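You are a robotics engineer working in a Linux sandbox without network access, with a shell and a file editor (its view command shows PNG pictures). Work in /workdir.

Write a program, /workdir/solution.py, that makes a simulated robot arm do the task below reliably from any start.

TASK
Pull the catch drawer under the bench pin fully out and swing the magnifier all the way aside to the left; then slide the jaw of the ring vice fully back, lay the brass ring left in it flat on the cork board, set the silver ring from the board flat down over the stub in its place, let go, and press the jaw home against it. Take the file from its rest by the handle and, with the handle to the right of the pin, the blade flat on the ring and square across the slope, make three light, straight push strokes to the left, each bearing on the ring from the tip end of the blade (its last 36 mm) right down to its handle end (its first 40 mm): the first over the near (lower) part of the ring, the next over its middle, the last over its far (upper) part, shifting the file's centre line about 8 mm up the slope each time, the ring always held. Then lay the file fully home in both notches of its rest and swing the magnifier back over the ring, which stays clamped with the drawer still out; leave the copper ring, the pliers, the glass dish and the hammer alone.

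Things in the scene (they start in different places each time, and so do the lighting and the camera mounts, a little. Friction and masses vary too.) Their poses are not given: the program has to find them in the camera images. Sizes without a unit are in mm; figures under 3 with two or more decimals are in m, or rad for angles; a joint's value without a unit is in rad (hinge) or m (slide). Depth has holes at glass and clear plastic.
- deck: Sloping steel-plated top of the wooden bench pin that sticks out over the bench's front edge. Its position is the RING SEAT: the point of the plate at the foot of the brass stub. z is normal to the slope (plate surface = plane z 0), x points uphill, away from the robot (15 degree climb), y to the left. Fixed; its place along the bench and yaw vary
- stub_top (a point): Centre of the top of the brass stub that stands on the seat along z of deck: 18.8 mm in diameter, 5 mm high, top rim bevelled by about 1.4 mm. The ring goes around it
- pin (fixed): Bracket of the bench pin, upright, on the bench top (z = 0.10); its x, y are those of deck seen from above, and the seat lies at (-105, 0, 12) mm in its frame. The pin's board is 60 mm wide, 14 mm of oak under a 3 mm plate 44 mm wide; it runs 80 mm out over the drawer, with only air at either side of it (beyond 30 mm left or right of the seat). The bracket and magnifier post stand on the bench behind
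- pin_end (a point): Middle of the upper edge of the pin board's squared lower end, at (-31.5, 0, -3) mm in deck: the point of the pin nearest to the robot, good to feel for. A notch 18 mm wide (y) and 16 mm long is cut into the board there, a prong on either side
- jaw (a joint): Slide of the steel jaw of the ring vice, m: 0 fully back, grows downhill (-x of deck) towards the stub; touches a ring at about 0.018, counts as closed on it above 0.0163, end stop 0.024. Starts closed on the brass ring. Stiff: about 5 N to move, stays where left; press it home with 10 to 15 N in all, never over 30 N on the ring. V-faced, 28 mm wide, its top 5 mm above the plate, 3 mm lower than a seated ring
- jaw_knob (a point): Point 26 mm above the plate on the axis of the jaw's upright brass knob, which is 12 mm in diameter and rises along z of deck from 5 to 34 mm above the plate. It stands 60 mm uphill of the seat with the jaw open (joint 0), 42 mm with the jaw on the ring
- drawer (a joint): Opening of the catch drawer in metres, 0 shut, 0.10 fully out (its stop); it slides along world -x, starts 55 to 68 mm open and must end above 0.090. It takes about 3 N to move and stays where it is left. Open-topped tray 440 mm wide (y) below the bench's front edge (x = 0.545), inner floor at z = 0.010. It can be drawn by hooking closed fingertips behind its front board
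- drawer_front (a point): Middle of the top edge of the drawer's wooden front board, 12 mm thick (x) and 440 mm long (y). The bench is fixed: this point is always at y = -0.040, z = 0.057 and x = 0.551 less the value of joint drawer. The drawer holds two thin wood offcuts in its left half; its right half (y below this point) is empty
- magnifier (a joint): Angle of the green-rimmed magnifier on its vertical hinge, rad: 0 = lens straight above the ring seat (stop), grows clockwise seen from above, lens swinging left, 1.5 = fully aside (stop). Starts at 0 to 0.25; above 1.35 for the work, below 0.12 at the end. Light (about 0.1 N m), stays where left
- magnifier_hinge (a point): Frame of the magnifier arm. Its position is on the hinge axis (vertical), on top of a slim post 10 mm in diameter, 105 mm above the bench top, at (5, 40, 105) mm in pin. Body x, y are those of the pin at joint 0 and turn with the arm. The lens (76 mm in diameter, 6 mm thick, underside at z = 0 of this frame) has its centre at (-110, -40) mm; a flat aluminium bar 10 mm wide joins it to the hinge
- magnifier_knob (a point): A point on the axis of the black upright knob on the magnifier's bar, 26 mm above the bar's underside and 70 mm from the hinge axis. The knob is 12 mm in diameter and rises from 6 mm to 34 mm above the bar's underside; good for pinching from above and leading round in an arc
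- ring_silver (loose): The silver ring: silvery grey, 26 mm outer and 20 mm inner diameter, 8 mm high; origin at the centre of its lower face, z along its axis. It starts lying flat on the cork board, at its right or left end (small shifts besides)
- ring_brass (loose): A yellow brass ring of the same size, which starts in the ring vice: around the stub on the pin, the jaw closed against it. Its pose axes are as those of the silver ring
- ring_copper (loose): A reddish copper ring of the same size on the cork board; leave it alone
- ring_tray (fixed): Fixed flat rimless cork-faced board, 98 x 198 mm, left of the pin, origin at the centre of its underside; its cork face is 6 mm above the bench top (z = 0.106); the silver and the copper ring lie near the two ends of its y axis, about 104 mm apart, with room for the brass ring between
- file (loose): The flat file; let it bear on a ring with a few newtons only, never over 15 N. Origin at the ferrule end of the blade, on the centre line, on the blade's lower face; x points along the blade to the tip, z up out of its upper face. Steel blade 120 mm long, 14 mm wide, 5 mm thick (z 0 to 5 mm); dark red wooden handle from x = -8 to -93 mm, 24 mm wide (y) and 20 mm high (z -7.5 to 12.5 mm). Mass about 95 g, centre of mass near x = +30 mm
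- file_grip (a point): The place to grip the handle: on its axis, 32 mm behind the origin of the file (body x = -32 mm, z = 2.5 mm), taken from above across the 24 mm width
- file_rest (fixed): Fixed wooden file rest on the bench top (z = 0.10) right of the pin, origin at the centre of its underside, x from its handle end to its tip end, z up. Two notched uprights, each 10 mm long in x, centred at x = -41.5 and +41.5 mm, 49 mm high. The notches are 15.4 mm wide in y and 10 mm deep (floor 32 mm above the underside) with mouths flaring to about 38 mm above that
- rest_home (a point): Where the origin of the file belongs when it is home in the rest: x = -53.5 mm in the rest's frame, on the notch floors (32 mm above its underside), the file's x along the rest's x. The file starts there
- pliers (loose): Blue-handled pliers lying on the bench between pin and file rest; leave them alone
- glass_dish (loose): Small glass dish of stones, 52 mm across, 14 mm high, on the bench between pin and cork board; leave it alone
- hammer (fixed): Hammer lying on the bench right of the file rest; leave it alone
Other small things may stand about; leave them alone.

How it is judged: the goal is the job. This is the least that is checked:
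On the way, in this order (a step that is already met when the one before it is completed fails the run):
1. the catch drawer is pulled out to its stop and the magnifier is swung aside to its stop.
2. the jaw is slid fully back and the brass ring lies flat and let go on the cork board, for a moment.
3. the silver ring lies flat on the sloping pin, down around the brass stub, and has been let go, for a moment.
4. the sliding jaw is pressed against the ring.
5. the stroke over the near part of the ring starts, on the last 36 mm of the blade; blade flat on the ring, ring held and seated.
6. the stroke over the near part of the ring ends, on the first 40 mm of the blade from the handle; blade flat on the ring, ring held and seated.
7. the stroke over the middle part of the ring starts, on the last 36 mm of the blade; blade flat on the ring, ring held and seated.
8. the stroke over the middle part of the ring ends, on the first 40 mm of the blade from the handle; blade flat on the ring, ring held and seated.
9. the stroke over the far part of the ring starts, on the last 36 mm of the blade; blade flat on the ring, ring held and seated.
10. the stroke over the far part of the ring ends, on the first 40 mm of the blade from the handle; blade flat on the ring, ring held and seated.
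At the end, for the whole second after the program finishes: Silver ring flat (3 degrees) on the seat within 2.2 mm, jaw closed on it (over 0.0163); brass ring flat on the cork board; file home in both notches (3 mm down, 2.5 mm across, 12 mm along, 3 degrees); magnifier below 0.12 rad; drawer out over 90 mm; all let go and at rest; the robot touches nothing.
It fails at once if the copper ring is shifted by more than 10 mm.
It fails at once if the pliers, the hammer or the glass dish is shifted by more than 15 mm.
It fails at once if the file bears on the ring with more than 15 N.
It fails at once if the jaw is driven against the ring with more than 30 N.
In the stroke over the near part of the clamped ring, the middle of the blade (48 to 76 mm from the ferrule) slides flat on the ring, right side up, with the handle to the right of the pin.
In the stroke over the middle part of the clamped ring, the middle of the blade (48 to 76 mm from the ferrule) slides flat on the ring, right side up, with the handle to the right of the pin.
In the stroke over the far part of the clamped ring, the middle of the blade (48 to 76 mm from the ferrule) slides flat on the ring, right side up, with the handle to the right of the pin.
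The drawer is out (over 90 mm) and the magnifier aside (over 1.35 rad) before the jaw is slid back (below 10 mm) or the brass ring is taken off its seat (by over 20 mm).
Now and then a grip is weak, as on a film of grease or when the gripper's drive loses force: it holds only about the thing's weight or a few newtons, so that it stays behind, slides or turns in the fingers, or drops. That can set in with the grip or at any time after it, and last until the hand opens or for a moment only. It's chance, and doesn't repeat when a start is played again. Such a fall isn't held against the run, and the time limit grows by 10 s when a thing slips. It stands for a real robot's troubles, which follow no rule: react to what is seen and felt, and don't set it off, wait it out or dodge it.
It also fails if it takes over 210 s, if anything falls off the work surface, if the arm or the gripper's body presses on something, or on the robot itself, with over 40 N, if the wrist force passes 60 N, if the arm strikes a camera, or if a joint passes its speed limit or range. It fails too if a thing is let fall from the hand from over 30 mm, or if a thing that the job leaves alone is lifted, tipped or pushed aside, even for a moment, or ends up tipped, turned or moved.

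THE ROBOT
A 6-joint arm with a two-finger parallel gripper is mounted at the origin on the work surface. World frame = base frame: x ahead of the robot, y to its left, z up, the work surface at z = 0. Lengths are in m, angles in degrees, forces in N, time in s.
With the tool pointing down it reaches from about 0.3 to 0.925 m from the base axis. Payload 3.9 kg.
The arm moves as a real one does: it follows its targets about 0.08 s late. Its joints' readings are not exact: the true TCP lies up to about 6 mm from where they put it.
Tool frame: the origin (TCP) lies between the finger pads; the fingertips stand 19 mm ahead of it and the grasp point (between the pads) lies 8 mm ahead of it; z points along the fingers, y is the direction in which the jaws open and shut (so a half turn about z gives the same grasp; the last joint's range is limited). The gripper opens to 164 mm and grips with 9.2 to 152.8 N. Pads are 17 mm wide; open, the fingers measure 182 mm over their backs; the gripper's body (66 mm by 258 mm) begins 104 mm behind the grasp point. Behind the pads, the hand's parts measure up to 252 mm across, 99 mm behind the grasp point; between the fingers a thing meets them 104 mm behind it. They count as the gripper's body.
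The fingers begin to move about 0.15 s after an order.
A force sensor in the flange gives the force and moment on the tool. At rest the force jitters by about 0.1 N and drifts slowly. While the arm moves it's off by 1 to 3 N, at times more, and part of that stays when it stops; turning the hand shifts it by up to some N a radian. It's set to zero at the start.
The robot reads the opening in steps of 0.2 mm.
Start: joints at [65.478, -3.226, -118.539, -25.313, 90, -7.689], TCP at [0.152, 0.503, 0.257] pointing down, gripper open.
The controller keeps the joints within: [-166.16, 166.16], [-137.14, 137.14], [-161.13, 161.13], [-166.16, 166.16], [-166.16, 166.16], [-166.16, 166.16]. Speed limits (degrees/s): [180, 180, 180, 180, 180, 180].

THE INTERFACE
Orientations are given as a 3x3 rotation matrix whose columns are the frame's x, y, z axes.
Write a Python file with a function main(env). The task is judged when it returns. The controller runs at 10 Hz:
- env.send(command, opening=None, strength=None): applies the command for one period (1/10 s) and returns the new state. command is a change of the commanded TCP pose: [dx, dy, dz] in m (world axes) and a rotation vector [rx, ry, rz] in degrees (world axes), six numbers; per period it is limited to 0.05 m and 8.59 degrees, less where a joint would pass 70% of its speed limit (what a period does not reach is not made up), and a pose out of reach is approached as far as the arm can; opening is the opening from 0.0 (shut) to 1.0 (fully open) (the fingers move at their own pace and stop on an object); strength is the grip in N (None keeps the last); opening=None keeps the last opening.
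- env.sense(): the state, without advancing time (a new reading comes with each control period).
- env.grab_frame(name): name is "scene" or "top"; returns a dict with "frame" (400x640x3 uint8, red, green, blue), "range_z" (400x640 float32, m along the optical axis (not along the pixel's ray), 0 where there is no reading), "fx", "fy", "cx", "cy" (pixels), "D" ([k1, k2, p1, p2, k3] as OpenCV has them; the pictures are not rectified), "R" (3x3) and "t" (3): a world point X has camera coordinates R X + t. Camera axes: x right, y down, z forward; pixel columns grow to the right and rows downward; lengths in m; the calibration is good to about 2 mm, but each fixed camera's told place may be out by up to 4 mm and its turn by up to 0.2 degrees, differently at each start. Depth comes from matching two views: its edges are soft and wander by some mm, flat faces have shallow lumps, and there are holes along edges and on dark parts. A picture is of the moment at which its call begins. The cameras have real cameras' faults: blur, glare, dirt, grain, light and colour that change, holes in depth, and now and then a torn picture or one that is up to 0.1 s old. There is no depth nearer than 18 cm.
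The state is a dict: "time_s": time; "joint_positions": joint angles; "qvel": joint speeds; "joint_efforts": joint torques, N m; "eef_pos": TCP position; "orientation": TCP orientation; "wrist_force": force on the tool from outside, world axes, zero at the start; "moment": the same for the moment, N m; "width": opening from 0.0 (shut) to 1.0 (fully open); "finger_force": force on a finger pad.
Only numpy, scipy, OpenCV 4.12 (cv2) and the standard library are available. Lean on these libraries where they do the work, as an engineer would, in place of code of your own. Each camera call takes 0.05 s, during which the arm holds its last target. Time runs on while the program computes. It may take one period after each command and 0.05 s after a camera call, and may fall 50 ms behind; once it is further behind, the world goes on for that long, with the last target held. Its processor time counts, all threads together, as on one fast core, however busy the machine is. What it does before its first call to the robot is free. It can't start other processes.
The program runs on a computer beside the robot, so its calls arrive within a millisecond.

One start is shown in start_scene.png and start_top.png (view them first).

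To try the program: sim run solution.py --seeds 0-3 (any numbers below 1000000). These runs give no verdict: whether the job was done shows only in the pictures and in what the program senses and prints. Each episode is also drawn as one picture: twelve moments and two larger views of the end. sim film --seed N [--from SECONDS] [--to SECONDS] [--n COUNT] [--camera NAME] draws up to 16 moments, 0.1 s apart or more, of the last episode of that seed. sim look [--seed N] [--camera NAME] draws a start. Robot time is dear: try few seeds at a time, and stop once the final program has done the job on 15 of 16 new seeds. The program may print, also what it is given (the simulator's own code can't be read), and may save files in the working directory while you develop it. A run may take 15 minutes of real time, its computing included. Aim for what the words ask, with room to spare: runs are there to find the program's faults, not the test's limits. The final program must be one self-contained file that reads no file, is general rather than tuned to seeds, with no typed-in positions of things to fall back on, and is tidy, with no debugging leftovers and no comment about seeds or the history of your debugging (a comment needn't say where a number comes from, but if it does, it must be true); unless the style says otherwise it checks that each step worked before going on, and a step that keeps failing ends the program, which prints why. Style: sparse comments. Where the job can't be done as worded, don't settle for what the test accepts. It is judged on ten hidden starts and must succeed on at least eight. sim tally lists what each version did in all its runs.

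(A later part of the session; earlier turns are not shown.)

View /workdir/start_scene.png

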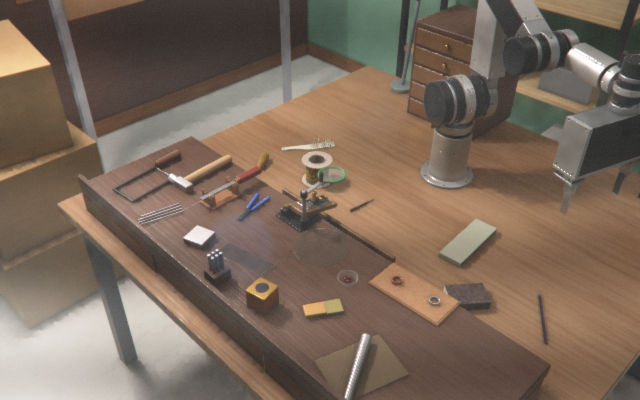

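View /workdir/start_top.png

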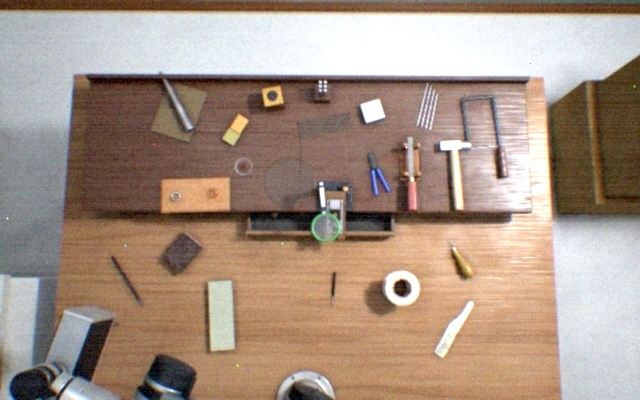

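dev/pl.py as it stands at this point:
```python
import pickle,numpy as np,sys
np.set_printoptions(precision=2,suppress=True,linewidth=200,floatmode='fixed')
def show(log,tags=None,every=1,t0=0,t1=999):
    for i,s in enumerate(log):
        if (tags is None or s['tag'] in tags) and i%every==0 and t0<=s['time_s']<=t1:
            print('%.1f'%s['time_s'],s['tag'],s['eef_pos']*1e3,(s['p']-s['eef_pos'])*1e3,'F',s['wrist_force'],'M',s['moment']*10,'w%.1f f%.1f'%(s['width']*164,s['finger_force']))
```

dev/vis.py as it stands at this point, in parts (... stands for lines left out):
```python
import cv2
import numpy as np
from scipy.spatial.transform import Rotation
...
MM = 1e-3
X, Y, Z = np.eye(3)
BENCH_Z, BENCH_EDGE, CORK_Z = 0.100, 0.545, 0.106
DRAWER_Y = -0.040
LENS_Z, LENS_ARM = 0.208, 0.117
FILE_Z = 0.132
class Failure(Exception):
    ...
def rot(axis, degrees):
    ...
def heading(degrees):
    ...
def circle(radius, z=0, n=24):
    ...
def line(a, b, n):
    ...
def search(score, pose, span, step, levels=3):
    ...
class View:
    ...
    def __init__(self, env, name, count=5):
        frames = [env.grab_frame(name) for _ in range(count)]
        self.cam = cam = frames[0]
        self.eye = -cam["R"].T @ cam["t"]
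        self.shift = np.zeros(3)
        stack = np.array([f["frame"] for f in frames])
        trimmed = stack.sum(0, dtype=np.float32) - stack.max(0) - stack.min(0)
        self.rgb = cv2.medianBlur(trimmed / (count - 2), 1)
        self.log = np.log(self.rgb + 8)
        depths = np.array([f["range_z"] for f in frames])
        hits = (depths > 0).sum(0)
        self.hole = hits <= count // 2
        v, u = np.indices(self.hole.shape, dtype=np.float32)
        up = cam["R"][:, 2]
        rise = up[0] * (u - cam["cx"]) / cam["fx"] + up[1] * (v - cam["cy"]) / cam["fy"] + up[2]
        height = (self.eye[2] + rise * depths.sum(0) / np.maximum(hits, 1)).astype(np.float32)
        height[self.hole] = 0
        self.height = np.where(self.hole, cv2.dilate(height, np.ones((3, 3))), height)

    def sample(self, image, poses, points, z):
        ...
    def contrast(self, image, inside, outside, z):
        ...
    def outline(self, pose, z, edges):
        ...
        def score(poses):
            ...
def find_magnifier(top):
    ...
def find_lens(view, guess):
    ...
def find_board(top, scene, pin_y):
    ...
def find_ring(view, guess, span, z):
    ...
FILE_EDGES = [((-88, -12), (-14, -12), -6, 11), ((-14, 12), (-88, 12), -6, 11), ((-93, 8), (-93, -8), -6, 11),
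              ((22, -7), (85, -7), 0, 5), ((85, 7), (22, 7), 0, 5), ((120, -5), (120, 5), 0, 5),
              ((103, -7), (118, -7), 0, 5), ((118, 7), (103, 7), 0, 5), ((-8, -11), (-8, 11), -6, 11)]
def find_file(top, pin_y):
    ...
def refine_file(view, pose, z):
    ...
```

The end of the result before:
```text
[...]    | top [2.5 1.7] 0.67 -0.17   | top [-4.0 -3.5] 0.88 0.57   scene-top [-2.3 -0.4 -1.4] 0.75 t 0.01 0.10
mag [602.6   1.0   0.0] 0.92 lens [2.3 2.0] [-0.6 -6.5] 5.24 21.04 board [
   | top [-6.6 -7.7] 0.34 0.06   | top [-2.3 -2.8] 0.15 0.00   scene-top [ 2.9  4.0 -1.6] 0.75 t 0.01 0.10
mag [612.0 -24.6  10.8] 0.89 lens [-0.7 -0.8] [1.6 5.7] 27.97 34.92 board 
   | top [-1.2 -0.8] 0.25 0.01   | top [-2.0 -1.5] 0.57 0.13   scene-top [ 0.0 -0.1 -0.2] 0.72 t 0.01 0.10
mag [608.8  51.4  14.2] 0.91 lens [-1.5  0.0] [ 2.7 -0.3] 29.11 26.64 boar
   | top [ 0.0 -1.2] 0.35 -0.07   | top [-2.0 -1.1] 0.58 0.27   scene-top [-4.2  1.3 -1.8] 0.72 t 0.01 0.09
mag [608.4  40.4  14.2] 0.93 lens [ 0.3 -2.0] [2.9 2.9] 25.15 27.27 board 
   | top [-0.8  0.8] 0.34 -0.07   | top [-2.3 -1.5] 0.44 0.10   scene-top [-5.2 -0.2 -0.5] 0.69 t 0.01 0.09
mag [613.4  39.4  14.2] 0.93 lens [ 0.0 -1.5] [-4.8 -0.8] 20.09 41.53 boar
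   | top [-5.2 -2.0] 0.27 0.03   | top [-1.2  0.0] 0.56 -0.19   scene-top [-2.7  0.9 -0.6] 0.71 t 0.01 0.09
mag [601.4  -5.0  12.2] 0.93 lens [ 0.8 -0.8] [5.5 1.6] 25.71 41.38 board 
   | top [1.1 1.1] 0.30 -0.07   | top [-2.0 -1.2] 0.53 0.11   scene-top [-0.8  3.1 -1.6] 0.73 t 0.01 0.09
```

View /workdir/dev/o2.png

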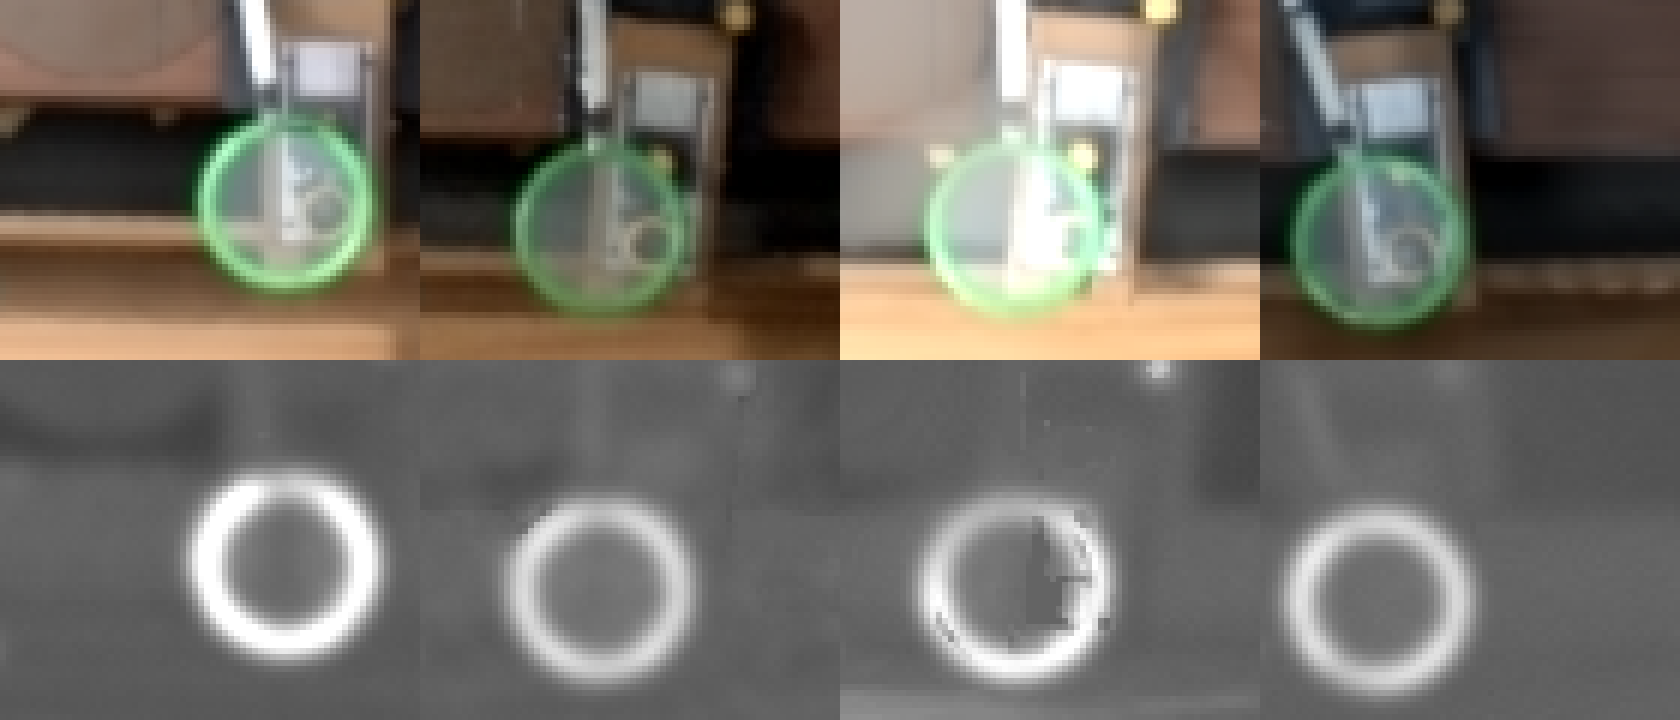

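```bash
cd /workdir/dev; cat > act.py <<'E'


# ---------------------------------------------------------------- arm

TIP = 0.019
STROKE = 0.164
SENSOR_LEVER = 0.28
FINGER_HALF_WIDTH, FINGER_THICKNESS = 8.5 * MM, 9 * MM
LIGHT_GRIP = 9.2
CLEAR_Z = 0.265


def down(yaw):
    return rot(Z, yaw) @ np.diag([1.0, -1.0, -1.0])


class Arm:
    """Positions are those of the point between the fingertips."""

    def __init__(self, env):
        self.env = env
        self.state = env.sense()
        self.R = self.state["orientation"]
        self.goal = self.tip
        self.tare()

    @property
    def tip(self):
        return self.state["eef_pos"] + TIP * self.state["orientation"][:, 2]

    @property
    def width(self):
        return self.state["width"] * STROKE

    @property
    def squeeze(self):
        return self.state["finger_force"]

    @property
    def moment(self):
        return self.state["moment"] - self.zero[1]

    @property
    def force(self):
        """Force at the fingertips; its sideways part comes from the moment, which is steadier."""
        axis = self.R[:, 2]
        return np.cross(self.moment, axis) / SENSOR_LEVER + axis * (axis @ (self.state["wrist_force"] - self.zero[0]))

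    def tare(self, periods=0):
        readings = [(self.state["wrist_force"], self.state["moment"])] if not periods else []
        for _ in range(periods):
            self.step()
            readings.append((self.state["wrist_force"], self.state["moment"]))
        self.zero = np.mean(readings[-2:], 0)

    def step(self, goal=None, R=None, width=None, strength=None):
        goal = self.goal if goal is None else np.array(goal, float)
        R = self.R if R is None else R
        shift = goal - self.goal - TIP * (R[:, 2] - self.R[:, 2])
        turn = Rotation.from_matrix(R @ self.R.T).as_rotvec(degrees=True)
        self.state = self.env.send(np.r_[shift, turn], None if width is None else width / STROKE, strength)
        self.goal, self.R = goal, R

    def wait(self, periods):
        for _ in range(periods):
            self.step()

    def move(self, goal, R=None, width=None, speed=0.4, accel=1.5, check=None):
        start, R0, goal = self.goal, self.R, np.array(goal, float)
        turn = Rotation.from_matrix((R0 if R is None else R) @ R0.T).as_rotvec(degrees=True)
        distance, angle = np.linalg.norm(goal - start), np.linalg.norm(turn)
        seconds = max(1.5 * distance / speed, np.sqrt(6 * distance / accel), 1.5 * angle / 80, np.sqrt(angle / 60), 0.1)
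        for t in np.linspace(0, 1, int(np.ceil(seconds * 10)) + 1)[1:]:
            t = t * t * (3 - 2 * t)
            self.step(start + t * (goal - start), rot(turn, t) @ R0, width)
            if check:
                check()

    def travel(self, goal, R, width=None):
        """Go up, across above everything on the bench, and down to the goal."""
        if self.goal[2] < CLEAR_Z:
            self.move([*self.goal[:2], CLEAR_Z])
        self.move([goal[0], goal[1], max(goal[2], CLEAR_Z)], R, width)
        if goal[2] < CLEAR_Z:
            self.move(goal)

    def advance(self, direction, distance, speed, limit):
        """Move until something resists with `limit` newtons; says whether it did."""
        periods = max(1, int(np.ceil(distance / speed * 10)))
        for _ in range(periods):
            self.step(self.goal + direction * distance / periods)
            if -self.force @ direction > limit:
                return True
        return False

    def feel(self, direction, distance, speed, limit=3.0, what="a surface"):
        """Advance to a contact and return where it is."""
        self.tare(3)
        if not self.advance(direction, distance, speed, limit):
            raise Failure(f"did not feel {what}")
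        self.step()
        return self.tip

    def fingers(self, width, strength=None):
        self.step(width=width, strength=strength)
        self.wait(2)
        for _ in range(20):
            before = self.width
            self.step()
            if abs(self.width - before) < 0.3 * MM:
                return

    def centre_on(self, size):
        """Close lightly on a fixed thing, giving way sideways until both fingers bear on it."""
        side = self.R[:, 1]
        self.tare(2)
        self.fingers(size - 8 * MM, LIGHT_GRIP)
        for _ in range(10):
            push, gap = self.force @ side, (self.width - size) / 2
            if abs(push) < 1.5 and gap < 1.2 * MM:
                break
            shift = np.sign(push) * (gap - 0.4 * MM) if gap > 1.2 * MM else 0.03 * MM * push
            self.move(self.goal + shift * side, speed=0.04)
            self.wait(1)
        if abs(self.width - size) > 2.5 * MM:
            raise Failure(f"closed on {self.width / MM:.1f} mm instead of {size / MM:.0f} mm")
        return self.tip


# ---------------------------------------------------------------- the job

SLOPE = 15
SEAT_Z = 0.112
HINGE_FROM_SEAT = np.array([0.110, 0.040, 0])
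LENS_BEARING, MAGNIFIER_SWING = np.degrees(np.arctan2(40, 110)), np.degrees(1.5)
RING, RING_TIPS, RING_GRIP = 26 * MM, 1.5 * MM, 30
RING_X = -0.6
KNOB_REACH = 6 + FINGER_HALF_WIDTH / MM
FILE_GRIP_X, FILE_TIPS, FILE_GRIP, FILING_FORCE = -32, -8, 110, 4.0


class Job:
    def __init__(self, env):
        self.env, self.arm = env, Arm(env)
        self.shifts = np.zeros((2, 3))
        self.z_error = 0.0

    def note(self, text):
        print(f"{self.arm.state['time_s']:5.1f} s  {text}")

    def look(self):
        views = View(self.env, "top"), View(self.env, "scene")
        for view, shift in zip(views, self.shifts):
            view.shift = shift
        return views

    @property
    def axes(self):
        return rot(Z, self.yaw) @ rot(Y, -SLOPE)

    def deck(self, x, y, z):
        return self.seat + self.axes @ np.array([x, y, z]) * MM

    def in_deck(self, point):
        return self.axes.T @ (point - self.seat) / MM

    @property
    def hinge(self):
        return self.seat + rot(Z, self.yaw) @ HINGE_FROM_SEAT

    def park(self):
        self.arm.travel([BENCH_EDGE - 0.10, DRAWER_Y + 0.45, CLEAR_Z], down(-30))

    def open_drawer(self):
        arm = self.arm
        stop = 0.551 - 0.100 + 0.006 + FINGER_THICKNESS
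        arm.travel([BENCH_EDGE - 0.022, DRAWER_Y - 0.15, BENCH_Z + 0.02], down(90), 0)
        arm.tare(2)
        if arm.advance(-Z, 0.078, 0.07, 6):
            raise Failure("no room for the fingers in the drawer")
        arm.tare(2)
        if not arm.advance(-X, arm.goal[0] - stop - 0.008, 0.045, 9):
            arm.advance(-X, 0.018, 0.007, 8)
        self.note(f"drawer {arm.tip[0] - stop:.4f}")
        if abs(arm.tip[0] - stop) > 0.008:
            raise Failure("the drawer did not come out to its stop")
        arm.move(arm.goal + 0.01 * X)

    def swing_magnifier(self, hinge, bearing, sense, least, most):
        """Push the bar round with closed fingers until its stop, which is `least` to `most` degrees away."""
        arm = self.arm

        def beside(angle):
            point = hinge - 0.045 * heading(angle) + sense * 0.014 * heading(angle + 90)
            return np.array([point[0], point[1], LENS_Z - 0.012]), down(angle)

        turned = -20.0
        point, R = beside(bearing + sense * turned)
        arm.travel(point + 0.055 * Z, R, 0)
        arm.tare(2)
        if arm.advance(-Z, 0.055, 0.05, 5):
            raise Failure("no room for the fingers beside the magnifier's bar")
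        arm.tare(2)
        while turned < most and np.linalg.norm(arm.force[:2]) < 6:
            turned += 4.5 if turned < least else 1.5
            arm.step(*beside(bearing + sense * turned))
        arm.move(*beside(bearing + sense * (turned - 8)))
        return turned

    def magnifier_aside(self):
        pose, score = find_magnifier(self.first_look[0])
        if score < 0.6:
            raise Failure("cannot see the magnifier")
        self.swing_magnifier(pose * [1, 1, 0], pose[2], -1, 58, 115)
        self.park()
        views = self.look()
        aside, score = find_magnifier(views[0])
        self.note(f"mag {pose} {aside} {score}")
        if score < 0.6 or pose[2] - aside[2] < 65:
            raise Failure("the magnifier did not swing aside")
        self.yaw = aside[2] + MAGNIFIER_SWING - LENS_BEARING
        self.seat = np.array([*(pose[:2] + aside[:2]) / 2, SEAT_Z]) - rot(Z, self.yaw) @ HINGE_FROM_SEAT
        self.lens_seen = [find_lens(view, aside - LENS_ARM * heading(aside[2])) for view in views]

    def pinch_pin(self, x, z, width):
        arm, up = self.arm, self.axes[:, 2]
        arm.move(self.deck(x, 0, 42), self.axes @ down(0), width)
        arm.fingers(width)
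        arm.move(self.deck(x, 0, 12))
        arm.tare(2)
        if arm.advance(-up, (12 - z) * MM, 0.03, 5):
            raise Failure("no room for the fingers beside the pin")
        centre = arm.centre_on(60 * MM)
        self.note(f"pinch {self.in_deck(centre)} {arm.width}")
        arm.fingers(70 * MM)
        arm.move(arm.goal + (44 - z) * MM * up)
        return centre

    def jaw_back(self, start):
        """Push the knob uphill to its stop; returns where the fingertips stopped."""
        arm, uphill = self.arm, self.axes[:, 0]
        arm.move(self.deck(start, 0, 44), self.axes @ down(0), 0)
        arm.fingers(0)
        arm.move(self.deck(start, 0, 22))
        touched = self.arm.feel(uphill, 0.04, 0.015, 2, "the jaw's knob")
        if not arm.advance(uphill, 0.013, 0.02, 13) and not arm.advance(uphill, 0.008, 0.003, 11):
            raise Failure("did not feel the jaw's back stop")
        arm.step()
        stop = arm.tip
        self.note(f"jaw {self.in_deck(touched)} {self.in_deck(stop)} {arm.force}")
        arm.move(arm.goal - 0.004 * uphill)
        arm.move(arm.goal + 0.022 * self.axes[:, 2])
        return stop

    def open_vice(self):
        """Slide the jaw back, finding the seat by touch on the way."""
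        self.note(f"guess {self.seat} {self.yaw}")
        self.arm.travel(self.deck(-25, 0, 70), self.axes @ down(0), 0.11)
        near = self.pinch_pin(-8, -14, 0.11)
        self.seat = self.deck(0, self.in_deck(near)[1], 0)
        stop = self.jaw_back(10)

        def place_seat():
            along = (self.in_deck(stop)[0] + KNOB_REACH - 60) * MM / np.cos(np.radians(SLOPE))
            self.seat = self.deck(0, self.in_deck(near)[1], 0) + along * heading(self.yaw)

        place_seat()
        far = self.pinch_pin(42, -11, 0.08)
        self.yaw = np.degrees(np.arctan2(*(far - near)[1::-1]))
        place_seat()
        self.arm.move(self.deck(RING_X, 0, 40), self.axes @ down(0), 36 * MM)
        self.arm.move(self.deck(RING_X, 0, 9))
        plate = self.arm.feel(-self.axes[:, 2], 0.018, 0.006, what="the plate")
        self.seat = self.deck(0, 0, self.in_deck(plate)[2])
        self.z_error = self.seat[2] - SEAT_Z
        self.arm.move(self.deck(RING_X, 0, RING_TIPS / MM))
        self.note(f"seat {self.seat} {self.yaw}")

    def survey(self):
        """Tie the cameras to the arm through the lens, then place the other things."""
        lens = self.hinge - LENS_ARM * heading(self.yaw + LENS_BEARING - MAGNIFIER_SWING)
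        top, scene = self.first_look
        self.shifts = np.array([(seen - lens) * [1, 1, 0] for seen, _ in self.lens_seen])
        top.shift, scene.shift = self.shifts
        self.note(f"shifts {self.shifts / MM} {[s for _, s in self.lens_seen]}")
        self.board, score = find_board(top, scene, self.seat[1])
        rings = [find_ring(scene, self.board + side * 0.052 * heading(self.board[2] + 90), 0.022, CORK_Z)
                 for side in (1, -1)]
        rings.sort(key=lambda ring: ring[2][0] - ring[2][2])
        self.silver, self.copper = rings[0][0], rings[1][0]
        coarse, score = find_file(top, self.seat[1])
        fits = [refine_file(view, coarse, FILE_Z)[0] for view in (top, scene)]
        self.note(f"rings {self.silver} {find_ring(top, self.silver, 0.008, CORK_Z)[0]} file {fits}")
        self.home = np.mean(fits, 0)

    def grip_ring(self):
        self.arm.fingers(RING - 8 * MM, RING_GRIP)
        self.check_ring()

    def check_ring(self):
        if abs(self.arm.width - RING) > 2 * MM:
            raise Failure("lost the ring")

    def carry_ring(self, points, R):
        for point in points:
            self.arm.move(point, R, speed=0.25, accel=0.8, check=self.check_ring)

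    def move_brass(self):
        arm = self.arm
        self.grip_ring()
        self.note(f"ring width {arm.width}")
        arm.move(self.deck(RING_X, 0, 14), speed=0.025, check=self.check_ring)
        spot = (self.silver + self.copper) / 2 + (CORK_Z + self.z_error + RING_TIPS) * Z
        front = self.seat[0] - 0.04
        self.carry_ring([[front, self.seat[1], 0.15]], arm.R)
        self.carry_ring([[front, spot[1], 0.15], spot + 0.02 * Z, spot + 0.005 * Z], down(-45))
        self.cork = arm.feel(-Z, 0.012, 0.005, what="the cork")[2] - RING_TIPS
        self.note(f"cork {self.cork}")
        arm.step(arm.tip)
        arm.fingers(44 * MM)
        arm.move(arm.goal + 0.02 * Z)

    def move_silver(self):
        arm = self.arm
        spot = self.silver + (self.cork + RING_TIPS) * Z
        arm.move(spot + 0.02 * Z, down(-45), 48 * MM)
        arm.move(spot, speed=0.04)
        arm.fingers(RING - 8 * MM, LIGHT_GRIP)
        arm.fingers(46 * MM)
        arm.move(spot, down(45))
        self.grip_ring()
        arm.move(spot + 0.015 * Z, speed=0.04, check=self.check_ring)
        front = self.seat[0] - 0.04
        self.carry_ring([[front, spot[1], 0.15]], arm.R)
        self.carry_ring([[front, self.seat[1], 0.15], self.deck(0, 0, 18), self.deck(0, 0, 9)], self.axes @ down(0))
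        self.note("insert")
        depth = self.in_deck(arm.feel(-self.axes[:, 2], 0.011, 0.004, what="the seat"))
        self.note(f"inserted {depth} {arm.force}")
        if depth[2] > 2.5:
            raise Failure("not seated")
        arm.step(arm.tip)
        arm.fingers(36 * MM)
        arm.move(self.deck(0, 0, 44))

    def close_vice(self):
        arm, downhill = self.arm, -self.axes[:, 0]
        arm.move(self.deck(64 + KNOB_REACH, 0, 44), width=0)
        arm.move(self.deck(64 + KNOB_REACH, 0, 22))
        arm.tare(2)
        if not arm.advance(downhill, 0.0195, 0.018, 11):
            arm.advance(downhill, 0.005, 0.002, 10)
        arm.wait(3)
        self.note(f"jaw closed {self.in_deck(arm.tip)[0] - KNOB_REACH} {arm.force}")
        arm.move(arm.goal - 0.004 * downhill)
        arm.move(arm.goal + 0.025 * self.axes[:, 2])

    def take_file(self):
        arm = self.arm
        grip = self.home * [1, 1, 0] + FILE_GRIP_X * MM * heading(self.home[2]) + (FILE_Z + self.z_error + FILE_TIPS * MM) * Z
        arm.move(self.deck(20, -60, 70))
        arm.move(grip + 0.06 * Z, down(self.home[2]), 46 * MM)
        arm.move(grip + 0.028 * Z)
        arm.tare(2)
        if arm.advance(-Z, 0.028, 0.04, 4):
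            raise Failure("no room for the fingers round the file's handle")
        arm.centre_on(24 * MM)
        arm.fingers(0, FILE_GRIP)
        self.note(f"file gripped {(arm.tip - grip) / MM} {arm.width} {arm.moment}")
        self.rest = arm.goal, arm.R
        arm.move(arm.goal + 0.035 * Z, speed=0.05)
        arm.wait(3)
        self.note(f"lifted {arm.moment} {arm.force}")

    def filing_point(self, line_x, blade_x, lift):
        return self.deck(RING_X + line_x, FILE_GRIP_X - blade_x, 8 + FILE_TIPS + lift)

    def file_ring(self):
        arm, up = self.arm, self.axes[:, 2]
        arm.move(self.filing_point(-8, 103, 45), self.axes @ down(90), speed=0.2, accel=0.6)
        lift = 4
        for line_x in (-8, 0, 8):
            arm.move(self.filing_point(line_x, 103, lift + 2), speed=0.15)
            self.note("touch down")
            arm.tare(3)
            for _ in range(50):
                arm.step(arm.goal - 0.3 * MM * up)
                if arm.force @ up > 2:
                    break
            first = lift = self.in_deck(arm.goal)[2] - 8 - FILE_TIPS
            self.note(f"stroke {lift}")
            for blade_x in np.r_[[103] * 3, np.linspace(103, 24, 45), [24] * 2]:
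                lift += np.clip(0.03 * (arm.force @ up - FILING_FORCE), -0.15, 0.4)
                arm.step(self.filing_point(line_x, blade_x, lift))
            self.note(f"end {lift}")
            arm.move(self.filing_point(line_x, 24, lift + 5))
            lift = first + 1

    def return_file(self):
        arm = self.arm
        point, R = self.rest
        arm.move(self.filing_point(0, 103, 45), speed=0.15)
        arm.move(point + 0.035 * Z, R, speed=0.2, accel=0.6)
        arm.move(point + 0.018 * Z)
        self.note("lower")
        arm.tare(3)
        arm.advance(-Z, 0.014, 0.015, 3)
        arm.advance(-Z, 0.006, 0.005, 2)
        self.note(f"file home {(arm.tip - point) / MM} {arm.force} {arm.moment}")
        arm.fingers(44 * MM)

    def magnifier_back(self):
        bearing = self.yaw + LENS_BEARING - MAGNIFIER_SWING
        turned = self.swing_magnifier(self.hinge, bearing, 1, 76, 100)
        self.note(f"back {turned}")
        self.park()

    def run(self):
        self.first_look = self.look()
        for step in (self.open_drawer, self.magnifier_aside, self.open_vice, self.survey, self.move_brass,
                     self.move_silver, self.close_vice, self.take_file, self.file_ring, self.return_file,
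                     self.magnifier_back):
            self.note(step.__name__.replace("_", " "))
            step()
        self.look()
        self.note("done")


def main(env):
    try:
        Job(env).run()
    except Failure as why:
        print("stopped:", why)
E
cat > wrap.py <<'E'


import pickle, time
np.set_printoptions(precision=4,suppress=True,linewidth=200)
class Log:
    def __init__(s,env): s.env=env;s.log=[];s.pics=[];s.job=None
    def sense(s): return s.env.sense()
    def send(s,*a):
        r=s.env.send(*a);s.log.append(dict(r,p=s.job.arm.goal,zero=s.job.arm.zero,R=s.job.arm.R,tag=s.tag));return r
    def grab_frame(s,n):
        f=s.env.grab_frame(n);s.pics.append((s.log[-1]['time_s'] if s.log else 0,n,f));return f
def main(env):
    L=Log(env);L.tag='';J=L.job=Job(L);note=J.note
    def n2(t): L.tag=t.split()[0];note(t)
    J.note=n2
    try: J.run()
    except Failure as why: print('stopped:',why)
    finally:
        name='dev/log_%d.pkl'%(int(time.time()*1000)%10**8);print(name)
        pickle.dump((L.log,L.pics,{k:v for k,v in J.__dict__.items() if isinstance(v,(np.ndarray,float))}),open(name,'wb'))
E
sed -i 's/self.rgb = cv2.medianBlur(trimmed \/ (count - 2), 1)/self.rgb = trimmed \/ (count - 2)/' vis.py
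cat > mk.sh <<'E'
cd /workdir; cat dev/vis.py dev/act.py > solution.py; cat solution.py dev/wrap.py > dev/logged.py
E
sh mk.sh; cd ..; sim run dev/logged.py --seeds 1
```

```text
seed 1: ran (61.6 s)
  peaks (forces smoothed over 0.04 s; joint_speed as a share of its limit): {'wrist_N': 28.53, 'joint_speed': 0.63}
  printed:
      0.0 s  open drawer
      8.4 s  drawer 0.0020
      8.7 s  magnifier aside
     17.7 s  mag [ 0.599   0.0596 18.    ] [  0.599    0.0579 -59.2   ] 0.8962695002555847
     17.7 s  open vice
     17.7 s  guess [0.4945 0.0061 0.112 ] 6.760562747723501
     25.7 s  pinch [ -8.0677  -1.0012 -13.9314] 0.06003803486529318
     32.1 s  jaw [30.146  -0.0286 21.7964] [46.8525 -0.4483 21.3261] [-14.2455  -1.8669   5.1556]
     37.7 s  pinch [ 41.8997  -1.0445 -10.9802] 0.06003803486529318
     41.8 s  seat [0.4961 0.0052 0.1116] 5.536989186533649
     41.8 s  survey
     41.8 s  shifts [[-2.9006  3.5642 -0.    ]
     [ 4.6194 -0.9158 -0.    ]] [14.63469409942627, 27.89445686340332]
     41.8 s  rings [0.5913 0.2783 0.    ] [0.5888 0.2778 0.    ] file [array([ 0.6403, -0.3149, -4.48  ]), array([ 0.6415, -0.3115, -4.48  ])]
     41.8 s  move brass
     42.2 s  ring width 0.024379080824088746
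     48.7 s  cork 0.10515391383946171
     49.7 s  move silver
     58.6 s  insert
     60.3 s  inserted [-0.17    0.0402  3.8819] [-1.3434 -0.3255  0.4148]
    stopped: not seated
    dev/log_26812411.pkl
seed 1 drawn, picture: /workdir/pics/film_18_1.png
1 run
```

```bash
cd /workdir/dev; cat > pl.py <<'E'
import pickle,numpy as np,sys
from vis import *
np.set_printoptions(precision=2,suppress=True,linewidth=200,floatmode='fixed')
log,pics,J=pickle.load(open(sys.argv[1].split('/')[-1],'rb'))
A=rot(Z,J['yaw'])@rot(Y,-15);o=J['seat']
if 'w' in sys.argv: A=np.eye(3);o=0*o;sys.argv.remove('w')
for r in sys.argv[2:]:
    a,b,*e=map(float,r.split(':'));e=int(e[0]) if e else 1
    for s in [s for s in log if a<=s['time_s']<=b][::e]:
        tip=s['eef_pos']+.019*s['orientation'][:,2]
        print('%.1f'%s['time_s'],(tip-o)@A*1e3,(s['p']-tip)@A*1e3,'F',(s['wrist_force']-s['zero'][0])@A,'M',(s['moment']-s['zero'][1])@A,'w%.1f f%.1f'%(s['width']*164,s['finger_force']))
    print()
E
python3 pl.py log_26812411.pkl 23.4:25.8 30.5:32.3 41:43 58.6:61
```

```text
23.4 [ -9.33   1.15 -13.15] [-0.04 -0.15 -0.02] F [0.03 0.08 0.15] M [ 0.01 -0.01 -0.00] w79.1 f0.0
23.5 [ -9.33   1.15 -13.15] [-0.04 -0.15 -0.02] F [-0.32  0.34  0.38] M [-0.00 -0.01 -0.00] w64.4 f0.0
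23.6 [ -9.45  -0.02 -13.05] [ 0.08  1.02 -0.12] F [ 2.85 -5.31 -4.85] M [-1.48 -0.82 -0.04] w60.0 f9.0
23.7 [ -9.46  -0.03 -13.05] [ 0.08  1.03 -0.12] F [ 2.79 -5.23 -4.80] M [-1.45 -0.77 -0.05] w60.0 f9.2
23.8 [ -9.46  -0.03 -13.06] [ 0.08  1.03 -0.11] F [ 2.85 -5.28 -4.63] M [-1.44 -0.75 -0.06] w60.0 f9.2
23.9 [ -9.46  -0.02 -13.06] [ 0.09  0.87 -0.11] F [ 2.96 -5.52 -4.70] M [-1.45 -0.76 -0.05] w60.0 f9.2
24.0 [ -9.44  -0.02 -13.05] [ 0.07  0.87 -0.12] F [ 2.93 -5.10 -4.59] M [-1.45 -0.76 -0.05] w60.0 f9.2
24.1 [ -9.46  -0.02 -13.06] [ 0.09  0.71 -0.12] F [ 2.74 -5.58 -4.50] M [-1.45 -0.75 -0.05] w60.0 f9.2
24.2 [ -9.45  -0.02 -13.06] [ 0.09  0.71 -0.11] F [ 2.94 -4.97 -4.60] M [-1.34 -0.76 -0.05] w60.0 f9.2
24.3 [ -9.46  -0.02 -13.06] [ 0.10  0.55 -0.11] F [ 3.13 -4.04 -4.32] M [-1.07 -0.77 -0.04] w60.0 f9.2
24.4 [ -9.45  -0.02 -13.05] [ 0.09  0.56 -0.12] F [ 3.00 -3.72 -4.61] M [-1.02 -0.75 -0.04] w60.0 f9.2
24.5 [ -9.47  -0.02 -13.06] [ 0.11  0.44 -0.11] F [ 2.22 -3.28 -4.17] M [-0.97 -0.60 -0.04] w60.0 f9.2
24.6 [ -9.45  -0.01 -13.06] [ 0.09  0.43 -0.11] F [ 0.31 -3.65 -2.93] M [-1.12 -0.11 -0.08] w60.0 f9.2
24.7 [ -9.44  -0.02 -13.08] [ 0.08  0.33 -0.10] F [-1.77 -3.08  0.02] M [-1.16  0.46 -0.10] w60.0 f9.2
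24.8 [ -9.42  -0.01 -13.08] [ 0.06  0.32 -0.10] F [-3.31 -2.70  2.75] M [-1.18  0.82 -0.10] w60.0 f9.2
24.9 [ -9.43  -0.01 -13.09] [ 0.08  0.20 -0.08] F [-3.23 -2.68  2.50] M [-1.20  0.78 -0.09] w60.0 f9.2
25.0 [ -9.43  -0.00 -13.10] [ 0.08  0.19 -0.08] F [-2.28 -3.43  2.05] M [-1.30  0.62 -0.10] w60.0 f9.2
25.1 [ -9.42  -0.01 -13.08] [ 0.07  0.07 -0.09] F [-2.05 -3.51  1.77] M [-1.37  0.52 -0.10] w60.0 f9.2
25.2 [ -9.43   0.00 -13.08] [ 0.07  0.06 -0.09] F [-2.03 -3.40  2.09] M [-1.35  0.51 -0.10] w60.0 f9.2
25.3 [ -9.43   0.01 -13.09] [ 0.08 -0.09 -0.09] F [-1.94 -3.22  2.22] M [-1.36  0.50 -0.11] w60.0 f9.2
25.4 [ -9.42  -0.01 -13.07] [ 0.07 -0.07 -0.10] F [-1.79 -3.13  2.44] M [-1.31  0.46 -0.12] w60.0 f9.2
25.5 [ -9.42   0.00 -13.09] [ 0.07 -0.23 -0.09] F [-1.83 -3.10  2.36] M [-1.26  0.44 -0.12] w60.0 f9.2
25.6 [ -9.41  -0.01 -13.10] [ 0.06 -0.22 -0.08] F [-1.30 -2.56  2.56] M [-1.17  0.36 -0.11] w60.0 f9.2
25.7 [ -9.42  -0.00 -13.11] [ 0.08 -0.36 -0.07] F [-1.08 -2.47  2.43] M [-1.09  0.31 -0.12] w60.0 f9.2
25.8 [ -9.42   0.00 -13.11] [ 0.08 -0.36 -0.07] F [-1.02 -2.24  2.61] M [-1.07  0.29 -0.13] w60.0 f9.2

30.5 [41.84  0.61 22.63] [0.54 0.26 0.19] F [-5.31  0.24  2.52] M [-0.20  1.40 -0.01] w0.5 f2.7
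30.6 [42.20  0.62 22.62] [0.47 0.26 0.20] F [-5.51  0.18  2.40] M [-0.20  1.41 -0.01] w0.5 f2.6
30.7 [42.49  0.61 22.62] [0.48 0.27 0.20] F [-5.82  0.22  2.36] M [-0.21  1.41 -0.01] w0.5 f2.6
30.8 [42.80  0.61 22.64] [0.47 0.28 0.19] F [-5.70 -0.14  2.72] M [-0.22  1.41 -0.01] w0.5 f2.6
30.9 [43.09  0.61 22.63] [0.48 0.28 0.20] F [-5.86 -0.44  2.54] M [-0.22  1.41 -0.02] w0.5 f2.7
31.0 [43.38  0.61 22.63] [0.48 0.29 0.20] F [-5.60 -0.52  2.58] M [-0.22  1.40 -0.02] w0.5 f2.7
31.1 [43.67  0.61 22.63] [0.48 0.30 0.19] F [-5.61 -0.64  2.39] M [-0.22  1.41 -0.02] w0.5 f2.7
31.2 [43.96  0.60 22.63] [0.49 0.32 0.20] F [-5.91 -0.22  2.79] M [-0.23  1.40 -0.02] w0.5 f2.7
31.3 [44.27  0.61 22.64] [0.48 0.31 0.19] F [-6.11 -1.10  2.78] M [-0.24  1.41 -0.03] w0.5 f2.7
31.4 [44.56  0.61 22.63] [0.49 0.31 0.20] F [-6.29 -1.06  2.77] M [-0.24  1.41 -0.03] w0.5 f2.7
31.5 [44.86  0.61 22.64] [0.48 0.32 0.19] F [-6.48 -1.32  3.09] M [-0.25  1.41 -0.03] w0.5 f2.7
31.6 [45.15  0.61 22.64] [0.49 0.33 0.19] F [-6.77 -1.10  2.91] M [-0.25  1.41 -0.03] w0.5 f2.7
31.7 [45.31  0.61 22.57] [0.62 0.33 0.26] F [-9.13 -0.67  5.53] M [-0.17  2.02 -0.04] w0.5 f3.8
31.8 [45.37  0.57 22.47] [0.86 0.37 0.36] F [-10.72  -0.39   6.00] M [-0.17  2.43 -0.03] w0.5 f4.6
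31.9 [45.42  0.55 22.35] [1.10 0.40 0.48] F [-12.53  -0.50   7.13] M [-0.14  2.89 -0.04] w0.5 f5.4
32.0 [45.48  0.52 22.24] [1.34 0.45 0.59] F [-13.89  -0.15   8.56] M [-0.12  3.35 -0.04] w0.5 f6.3
32.1 [45.50  0.49 22.15] [1.62 0.48 0.68] F [-14.78  -0.21   8.70] M [-0.12  3.51 -0.03] w0.5 f6.6
32.2 [45.41  0.50 22.13] [1.71 0.47 0.69] F [-10.47  -1.48   5.77] M [-0.41  2.38 -0.04] w0.5 f4.6
32.3 [44.90  0.93 22.51] [ 0.22 -0.01  0.32] F [-0.74  0.07  0.06] M [ 0.03 -0.04 -0.01] w0.5 f0.0

41.0 [-0.47  0.13  3.41] [-0.13 -0.13  0.06] F [ 1.27 -0.07  0.02] M [-0.00 -0.00  0.01] w36.0 f0.0
41.1 [-0.47  0.12  2.81] [-0.13 -0.12  0.06] F [ 0.86 -0.15  0.18] M [-0.00 -0.01  0.00] w36.0 f0.0
41.2 [-0.48  0.12  2.19] [-0.12 -0.12  0.07] F [ 1.24 -0.34  0.38] M [-0.00 -0.01 -0.00] w36.0 f0.0
41.3 [-0.46  0.13  1.60] [-0.14 -0.13  0.06] F [1.06 0.20 0.51] M [ 0.00 -0.02  0.01] w36.0 f0.0
41.4 [-0.46  0.13  1.00] [-0.14 -0.13  0.06] F [ 0.23 -0.10  0.66] M [-0.00 -0.01 -0.00] w36.0 f0.0
41.5 [-0.48  0.13  0.40] [-0.12 -0.13  0.06] F [ 0.61 -0.06  0.70] M [-0.00 -0.02  0.00] w36.0 f0.0
41.6 [-0.35  0.10  0.05] [-0.25 -0.10 -0.19] F [-8.61  1.92 18.64] M [0.67 2.56 0.07] w36.0 f9.2
41.7 [-0.31  0.09 -0.00] [-0.29 -0.09 -0.74] F [-13.00   2.75  26.63] M [0.91 3.65 0.05] w36.0 f13.0
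41.8 [-0.57  0.18  0.30] [-0.03 -0.18 -1.04] F [ 2.10 -1.33  2.01] M [-0.12 -0.27 -0.01] w36.0 f0.3
41.9 [-1.42  0.46  0.89] [ 0.82 -0.46  0.61] F [ 0.24 -0.26  0.08] M [-0.00  0.00 -0.00] w36.0 f0.0
42.0 [-1.45  0.47  1.00] [ 0.85 -0.47  0.50] F [ 0.58 -0.07  0.14] M [0.00 0.01 0.00] w32.7 f0.0
42.1 [-1.12  0.42  1.18] [ 0.52 -0.42  0.32] F [ 0.57 -0.21 -0.20] M [ 0.00 -0.00 -0.00] w24.4 f30.0
42.2 [-0.88  0.36  1.35] [ 0.28 -0.36  0.15] F [ 0.40 -0.29 -0.12] M [-0.01  0.01 -0.01] w24.4 f30.0
42.3 [-0.79  0.33  1.61] [ 0.19 -0.33 -0.11] F [ 0.36 -0.55 -0.57] M [-0.07  0.08  0.00] w24.4 f30.0
42.4 [-0.75  0.32  2.47] [ 0.15 -0.32 -0.43] F [-0.06 -0.59 -0.46] M [-0.07  0.10  0.00] w24.4 f30.0
42.5 [-0.65  0.20  4.15] [ 0.05 -0.20 -0.70] F [ 0.29 -0.48 -1.10] M [-0.02  0.09  0.00] w24.4 f30.0
42.6 [-0.48  0.17  6.37] [-0.12 -0.17 -0.91] F [ 0.24 -0.04 -0.52] M [ 0.01  0.01 -0.00] w24.4 f30.0
42.7 [-0.44  0.14  8.70] [-0.16 -0.14 -0.95] F [ 0.61 -0.23 -1.26] M [ 0.01  0.02 -0.00] w24.4 f30.0
42.8 [-0.42  0.12 10.91] [-0.18 -0.12 -0.87] F [ 0.38 -1.58 -1.08] M [-0.00  0.02 -0.02] w24.4 f30.0
42.9 [-0.41  0.11 12.72] [-0.19 -0.11 -0.67] F [-0.03 -0.30 -0.82] M [-0.00  0.02 -0.01] w24.4 f30.0
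43.0 [-0.41  0.11 13.84] [-0.19 -0.11 -0.37] F [ 0.50 -0.46 -0.42] M [ 0.00  0.01 -0.00] w24.4 f30.0

58.6 [ 1.00 -0.09 11.19] [-1.00  0.09  0.14] F [ 2.01 -3.89 -0.97] M [0.01 0.62 0.07] w24.4 f30.0
58.7 [0.55 0.01 9.32] [-0.55 -0.01 -0.32] F [ 1.83 -4.49 -1.36] M [0.01 0.62 0.07] w24.4 f30.0
58.8 [0.43 0.09 9.20] [-0.43 -0.09 -0.20] F [ 1.67 -4.16 -1.19] M [0.01 0.62 0.07] w24.4 f30.0
58.9 [0.31 0.11 9.16] [-0.31 -0.11 -0.16] F [ 1.71 -4.09 -1.45] M [0.01 0.62 0.07] w24.4 f30.0
59.0 [0.30 0.11 9.11] [-0.30 -0.11 -0.11] F [-0.35  0.24 -0.15] M [ 0.00 -0.00 -0.01] w24.4 f30.0
59.1 [0.28 0.11 8.76] [-0.28 -0.11 -0.16] F [-0.50 -0.21 -0.03] M [ 0.00  0.01 -0.00] w24.4 f30.0
59.2 [0.21 0.12 8.32] [-0.21 -0.12 -0.11] F [-0.36  0.08 -0.20] M [-0.00 -0.00  0.00] w24.4 f30.0
59.3 [0.17 0.13 7.88] [-0.17 -0.13 -0.06] F [-0.66  0.01  0.06] M [-0.00  0.01 -0.00] w24.4 f30.0
59.4 [0.16 0.12 7.47] [-0.16 -0.12 -0.04] F [-0.06  0.60  0.35] M [ 0.00 -0.00  0.01] w24.4 f30.0
59.5 [0.15 0.12 7.06] [-0.15 -0.12 -0.03] F [-0.24  0.11  0.16] M [ 0.00 -0.00  0.00] w24.4 f30.0
59.6 [0.13 0.13 6.65] [-0.13 -0.13 -0.01] F [ 0.06  0.62 -0.08] M [-0.00  0.00  0.00] w24.4 f30.0
59.7 [0.13 0.13 6.26] [-0.13 -0.13 -0.01] F [-0.05  0.47  0.11] M [0.00 0.00 0.01] w24.4 f30.0
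59.8 [0.13 0.11 5.86] [-0.13 -0.11 -0.01] F [-0.50  0.35  0.26] M [ 0.00 -0.00  0.00] w24.4 f30.0
59.9 [0.13 0.12 5.47] [-0.13 -0.12 -0.01] F [-0.27  0.35 -0.32] M [-0.00  0.00  0.01] w24.4 f30.0
60.0 [0.12 0.14 5.07] [-0.12 -0.14 -0.00] F [-0.52  0.50  0.19] M [-0.00  0.03  0.01] w24.4 f30.0
60.1 [0.18 0.10 4.74] [-0.18 -0.10 -0.06] F [-1.50  0.25  1.53] M [ 0.02  0.16 -0.00] w24.4 f30.0
60.2 [0.23 0.04 4.41] [-0.23 -0.04 -0.13] F [-2.19  0.21  3.28] M [ 0.00  0.40 -0.01] w24.4 f30.0
60.3 [-0.17  0.04  3.88] [ 0.17 -0.04  0.01] F [-2.02  0.08  0.75] M [-0.05  0.34 -0.01] w24.4 f30.0
```

```bash
cd /workdir/dev; python3 - <<'E'
s=open('act.py').read()
def rep(a,b):
    global s
    assert s.count(a)==1,a
    s=s.replace(a,b)
rep('''            raise Failure(f"did not feel {what}")
        self.step()
        return self.tip
''','''            raise Failure(f"did not feel {what}")
        return self.tip

    def lower(self, distance, speed, limit=4.0):
        """Lower a held thing along the tool, giving way sideways; stops when it is borne."""
        axis, start, held = self.R[:, 2], self.goal, 0
        for _ in range(int(distance / speed * 10) + 15):
            left = distance - (self.goal - start) @ axis
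            bearing = -self.force @ axis
            sideways = self.force + bearing * axis
            size = np.linalg.norm(sideways)
            give = sideways / max(size, 1e-6) * np.clip(0.12 * (size - 0.4), 0, 0.5) * MM
            held = held + 1 if bearing > limit else 0
            if left < 1e-5 or held > 3:
                break
            self.step(self.goal + give + (0 if held else min(left, speed / 10)) * axis)
''')
a=s.index('        for _ in range(10):\n            push, gap');b=s.index('        if abs(self.width - size) > 2.5')
s=s[:a]+'''        for _ in range(4):
            gap = (self.width - size) / 2
            if gap < 0.2 * MM:
                break
            self.move(self.tip + np.sign(self.force @ side) * gap * side, speed=0.04)
            self.wait(2)
'''+s[b:]
rep('''instead of {size / MM:.0f} mm")
        return self.tip''','''instead of {size / MM:.0f} mm")
        centre = self.tip
        self.step(self.goal + side * ((centre - self.goal) @ side))
        return centre''')
rep('''        arm.step()
        stop = arm.tip''','''        stop = arm.tip''')
rep('0.018, 0.006, what','0.018, 0.004, what')
rep('''        depth = self.in_deck(arm.feel(-self.axes[:, 2], 0.011, 0.004, what="the seat"))
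''','''        arm.tare(3)
        arm.lower(0.0078, 0.004)
        depth = self.in_deck(arm.tip)
        for d in np.array([[1,0,0],[-1,0,0],[0,1,0],[0,-1,0]]):
            g=arm.goal;arm.advance(self.axes@d,.004,.002,2.0);print(self.in_deck(arm.tip));arm.move(g);arm.wait(2)
''')
rep('''        arm.advance(-Z, 0.014, 0.015, 3)
        arm.advance(-Z, 0.006, 0.005, 2)
''','''        arm.lower(0.018, 0.01, 3)
''')
rep("RING) > 2 * MM","RING) > 3 * MM")
open('act.py','w').write(s)
E
sh mk.sh; cd ..; sim run dev/logged.py --seeds 1-2
```

```text
seed 1: ran (115.57 s, 0.07 s of it while the program computed)
  peaks (forces smoothed over 0.04 s; joint_speed as a share of its limit): {'wrist_N': 19.13, 'joint_speed': 0.63}
  printed:
      0.0 s  open drawer
      8.4 s  drawer 0.0020
      8.7 s  magnifier aside
     17.7 s  mag [ 0.599   0.0596 18.    ] [  0.599    0.0579 -59.2   ] 0.8962695002555847
     17.7 s  open vice
     17.7 s  guess [0.4945 0.0061 0.112 ] 6.760562747723501
     23.8 s  pinch [ -8.1043  -1.0301 -13.877 ] 0.06003803486529318
     30.0 s  jaw [29.7559  0.0948 22.0787] [46.8396 -0.434  21.4183] [-13.3728  -1.833    5.0969]
     33.7 s  pinch [ 41.8762  -1.0143 -10.9   ] 0.06003803486529318
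     38.5 s  seat [0.4961 0.0051 0.1116] 5.572079110232164
     38.5 s  survey
     38.5 s  shifts [[-2.7751  3.5646 -0.    ]
     [ 4.7449 -0.9154 -0.    ]] [14.63469409942627, 27.89445686340332]
     38.5 s  rings [0.5912 0.2783 0.    ] [0.5887 0.2778 0.    ] file [array([ 0.64  , -0.3149, -4.56  ]), array([ 0.6412, -0.3111, -4.48  ])]
     38.5 s  move brass
     38.9 s  ring width 0.024197147385103014
     45.6 s  cork 0.1043196035264193
     46.6 s  move silver
     55.5 s  insert
    [-0.0321  0.181   1.0983]
    [-1.5512  0.1414  1.4733]
    [-0.3019  0.5455  1.4027]
    [-0.2069 -0.5031  1.2702]
     61.5 s  inserted [-0.1847  0.0593  1.4641] [-0.3753  0.0904 -0.297 ]
     62.6 s  close vice
     67.6 s  jaw closed 40.14247207829498 [ 5.3542  0.9984 -1.7856]
     68.2 s  take file
     72.4 s  file gripped [-0.1595 -0.1138 -0.0439] 0.023287480190174327 [-0.5501 -0.2629 -0.0233]
     73.8 s  lifted [0.0135 0.0733 0.0084] [-0.2617  0.0481 -1.3826]
     73.8 s  file ring
     76.1 s  touch down
     78.7 s  stroke -0.8999999999998707
     83.7 s  end -0.4800095408441948
     84.7 s  touch down
     86.0 s  stroke -0.899999999999828
     91.0 s  end -0.4117535652154948
     92.0 s  touch down
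     93.3 s  stroke -0.8999999999997694
     98.3 s  end -0.3659021492829168
     98.5 s  return file
    101.6 s  lower
    103.7 s  file home [ 0.093  -0.092   0.7828] [ 0.1484 -0.3471  0.5733] [-0.0972 -0.0416  0.0411]
    104.3 s  magnifier back
    111.7 s  back 88.0
    113.7 s  done
    dev/log_26965821.pkl
seed 2: ran (115.2 s)
  peaks (forces smoothed over 0.04 s; joint_speed as a share of its limit): {'wrist_N': 24.32, 'joint_speed': 0.59}
  printed:
      0.0 s  open drawer
      8.4 s  drawer 0.0020
      8.7 s  magnifier aside
     17.6 s  mag [ 0.6134 -0.016   1.2   ] [  0.6134  -0.0158 -70.8   ] 0.86549973487854
     17.6 s  open vice
     17.6 s  guess [ 0.5004 -0.0465  0.112 ] -4.839437252276493
     23.8 s  pinch [ -7.973    3.6976 -14.1784] 0.06003803486529318
     29.6 s  jaw [22.3928  0.1308 22.1203] [39.7983  0.3273 21.4013] [-14.0773   2.5065   6.685 ]
     33.3 s  pinch [ 42.0196   0.4176 -10.9957] 0.06003803486529318
     38.1 s  seat [ 0.4949 -0.0423  0.1116] -4.2637206032942
     38.1 s  survey
     38.1 s  shifts [[ 6.0923 -3.2577 -0.    ]
     [ 3.2123  3.5423 -0.    ]] [19.924625396728516, 49.668487548828125]
     38.1 s  rings [0.5846 0.2875 0.    ] [0.5858 0.2895 0.    ] file [array([ 0.6452, -0.3255,  0.4   ]), array([ 0.6452, -0.3198, -0.08  ])]
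     38.1 s  move brass
     38.5 s  ring width 0.024197147385103014
     45.2 s  cork 0.10534870846934254
     46.2 s  move silver
     55.3 s  insert
    [-0.1837  0.2115  1.173 ]
    [-1.6172  0.2771  1.3205]
    [-0.5049  0.6336  1.3844]
    [-0.3292 -0.4479  1.3421]
     61.3 s  inserted [-0.3276  0.0799  1.5001] [-0.3011  0.3762  0.2783]
     62.4 s  close vice
     67.4 s  jaw closed 40.11117929915478 [ 5.5676  0.393  -2.0729]
     68.0 s  take file
     72.2 s  file gripped [-0.0434  0.175  -0.0878] 0.023287480190174327 [-0.2653 -0.1098 -0.0576]
     73.6 s  lifted [ 0.0019  0.0634 -0.0087] [-0.2264  0.0067 -0.5237]
     73.6 s  file ring
     75.7 s  touch down
     78.5 s  stroke -1.4999999999998685
     83.5 s  end -0.5494353140723164
     84.5 s  touch down
     85.6 s  stroke -0.8999999999998316
     90.6 s  end -0.40255279276508477
     91.6 s  touch down
     92.9 s  stroke -0.8999999999997801
     97.9 s  end -0.44534701360856427
     98.1 s  return file
    101.0 s  lower
    103.1 s  file home [ 0.081  -0.0119  0.8225] [ 0.0171 -0.4615  0.7442] [-0.1292 -0.0048 -0.0112]
    103.7 s  magnifier back
    111.1 s  back 86.5
    113.4 s  done
    dev/log_26975525.pkl
seed 1 drawn, picture: /workdir/pics/film_20_1.png
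seed 2 drawn, picture: /workdir/pics/film_20_2.png
2 run
```

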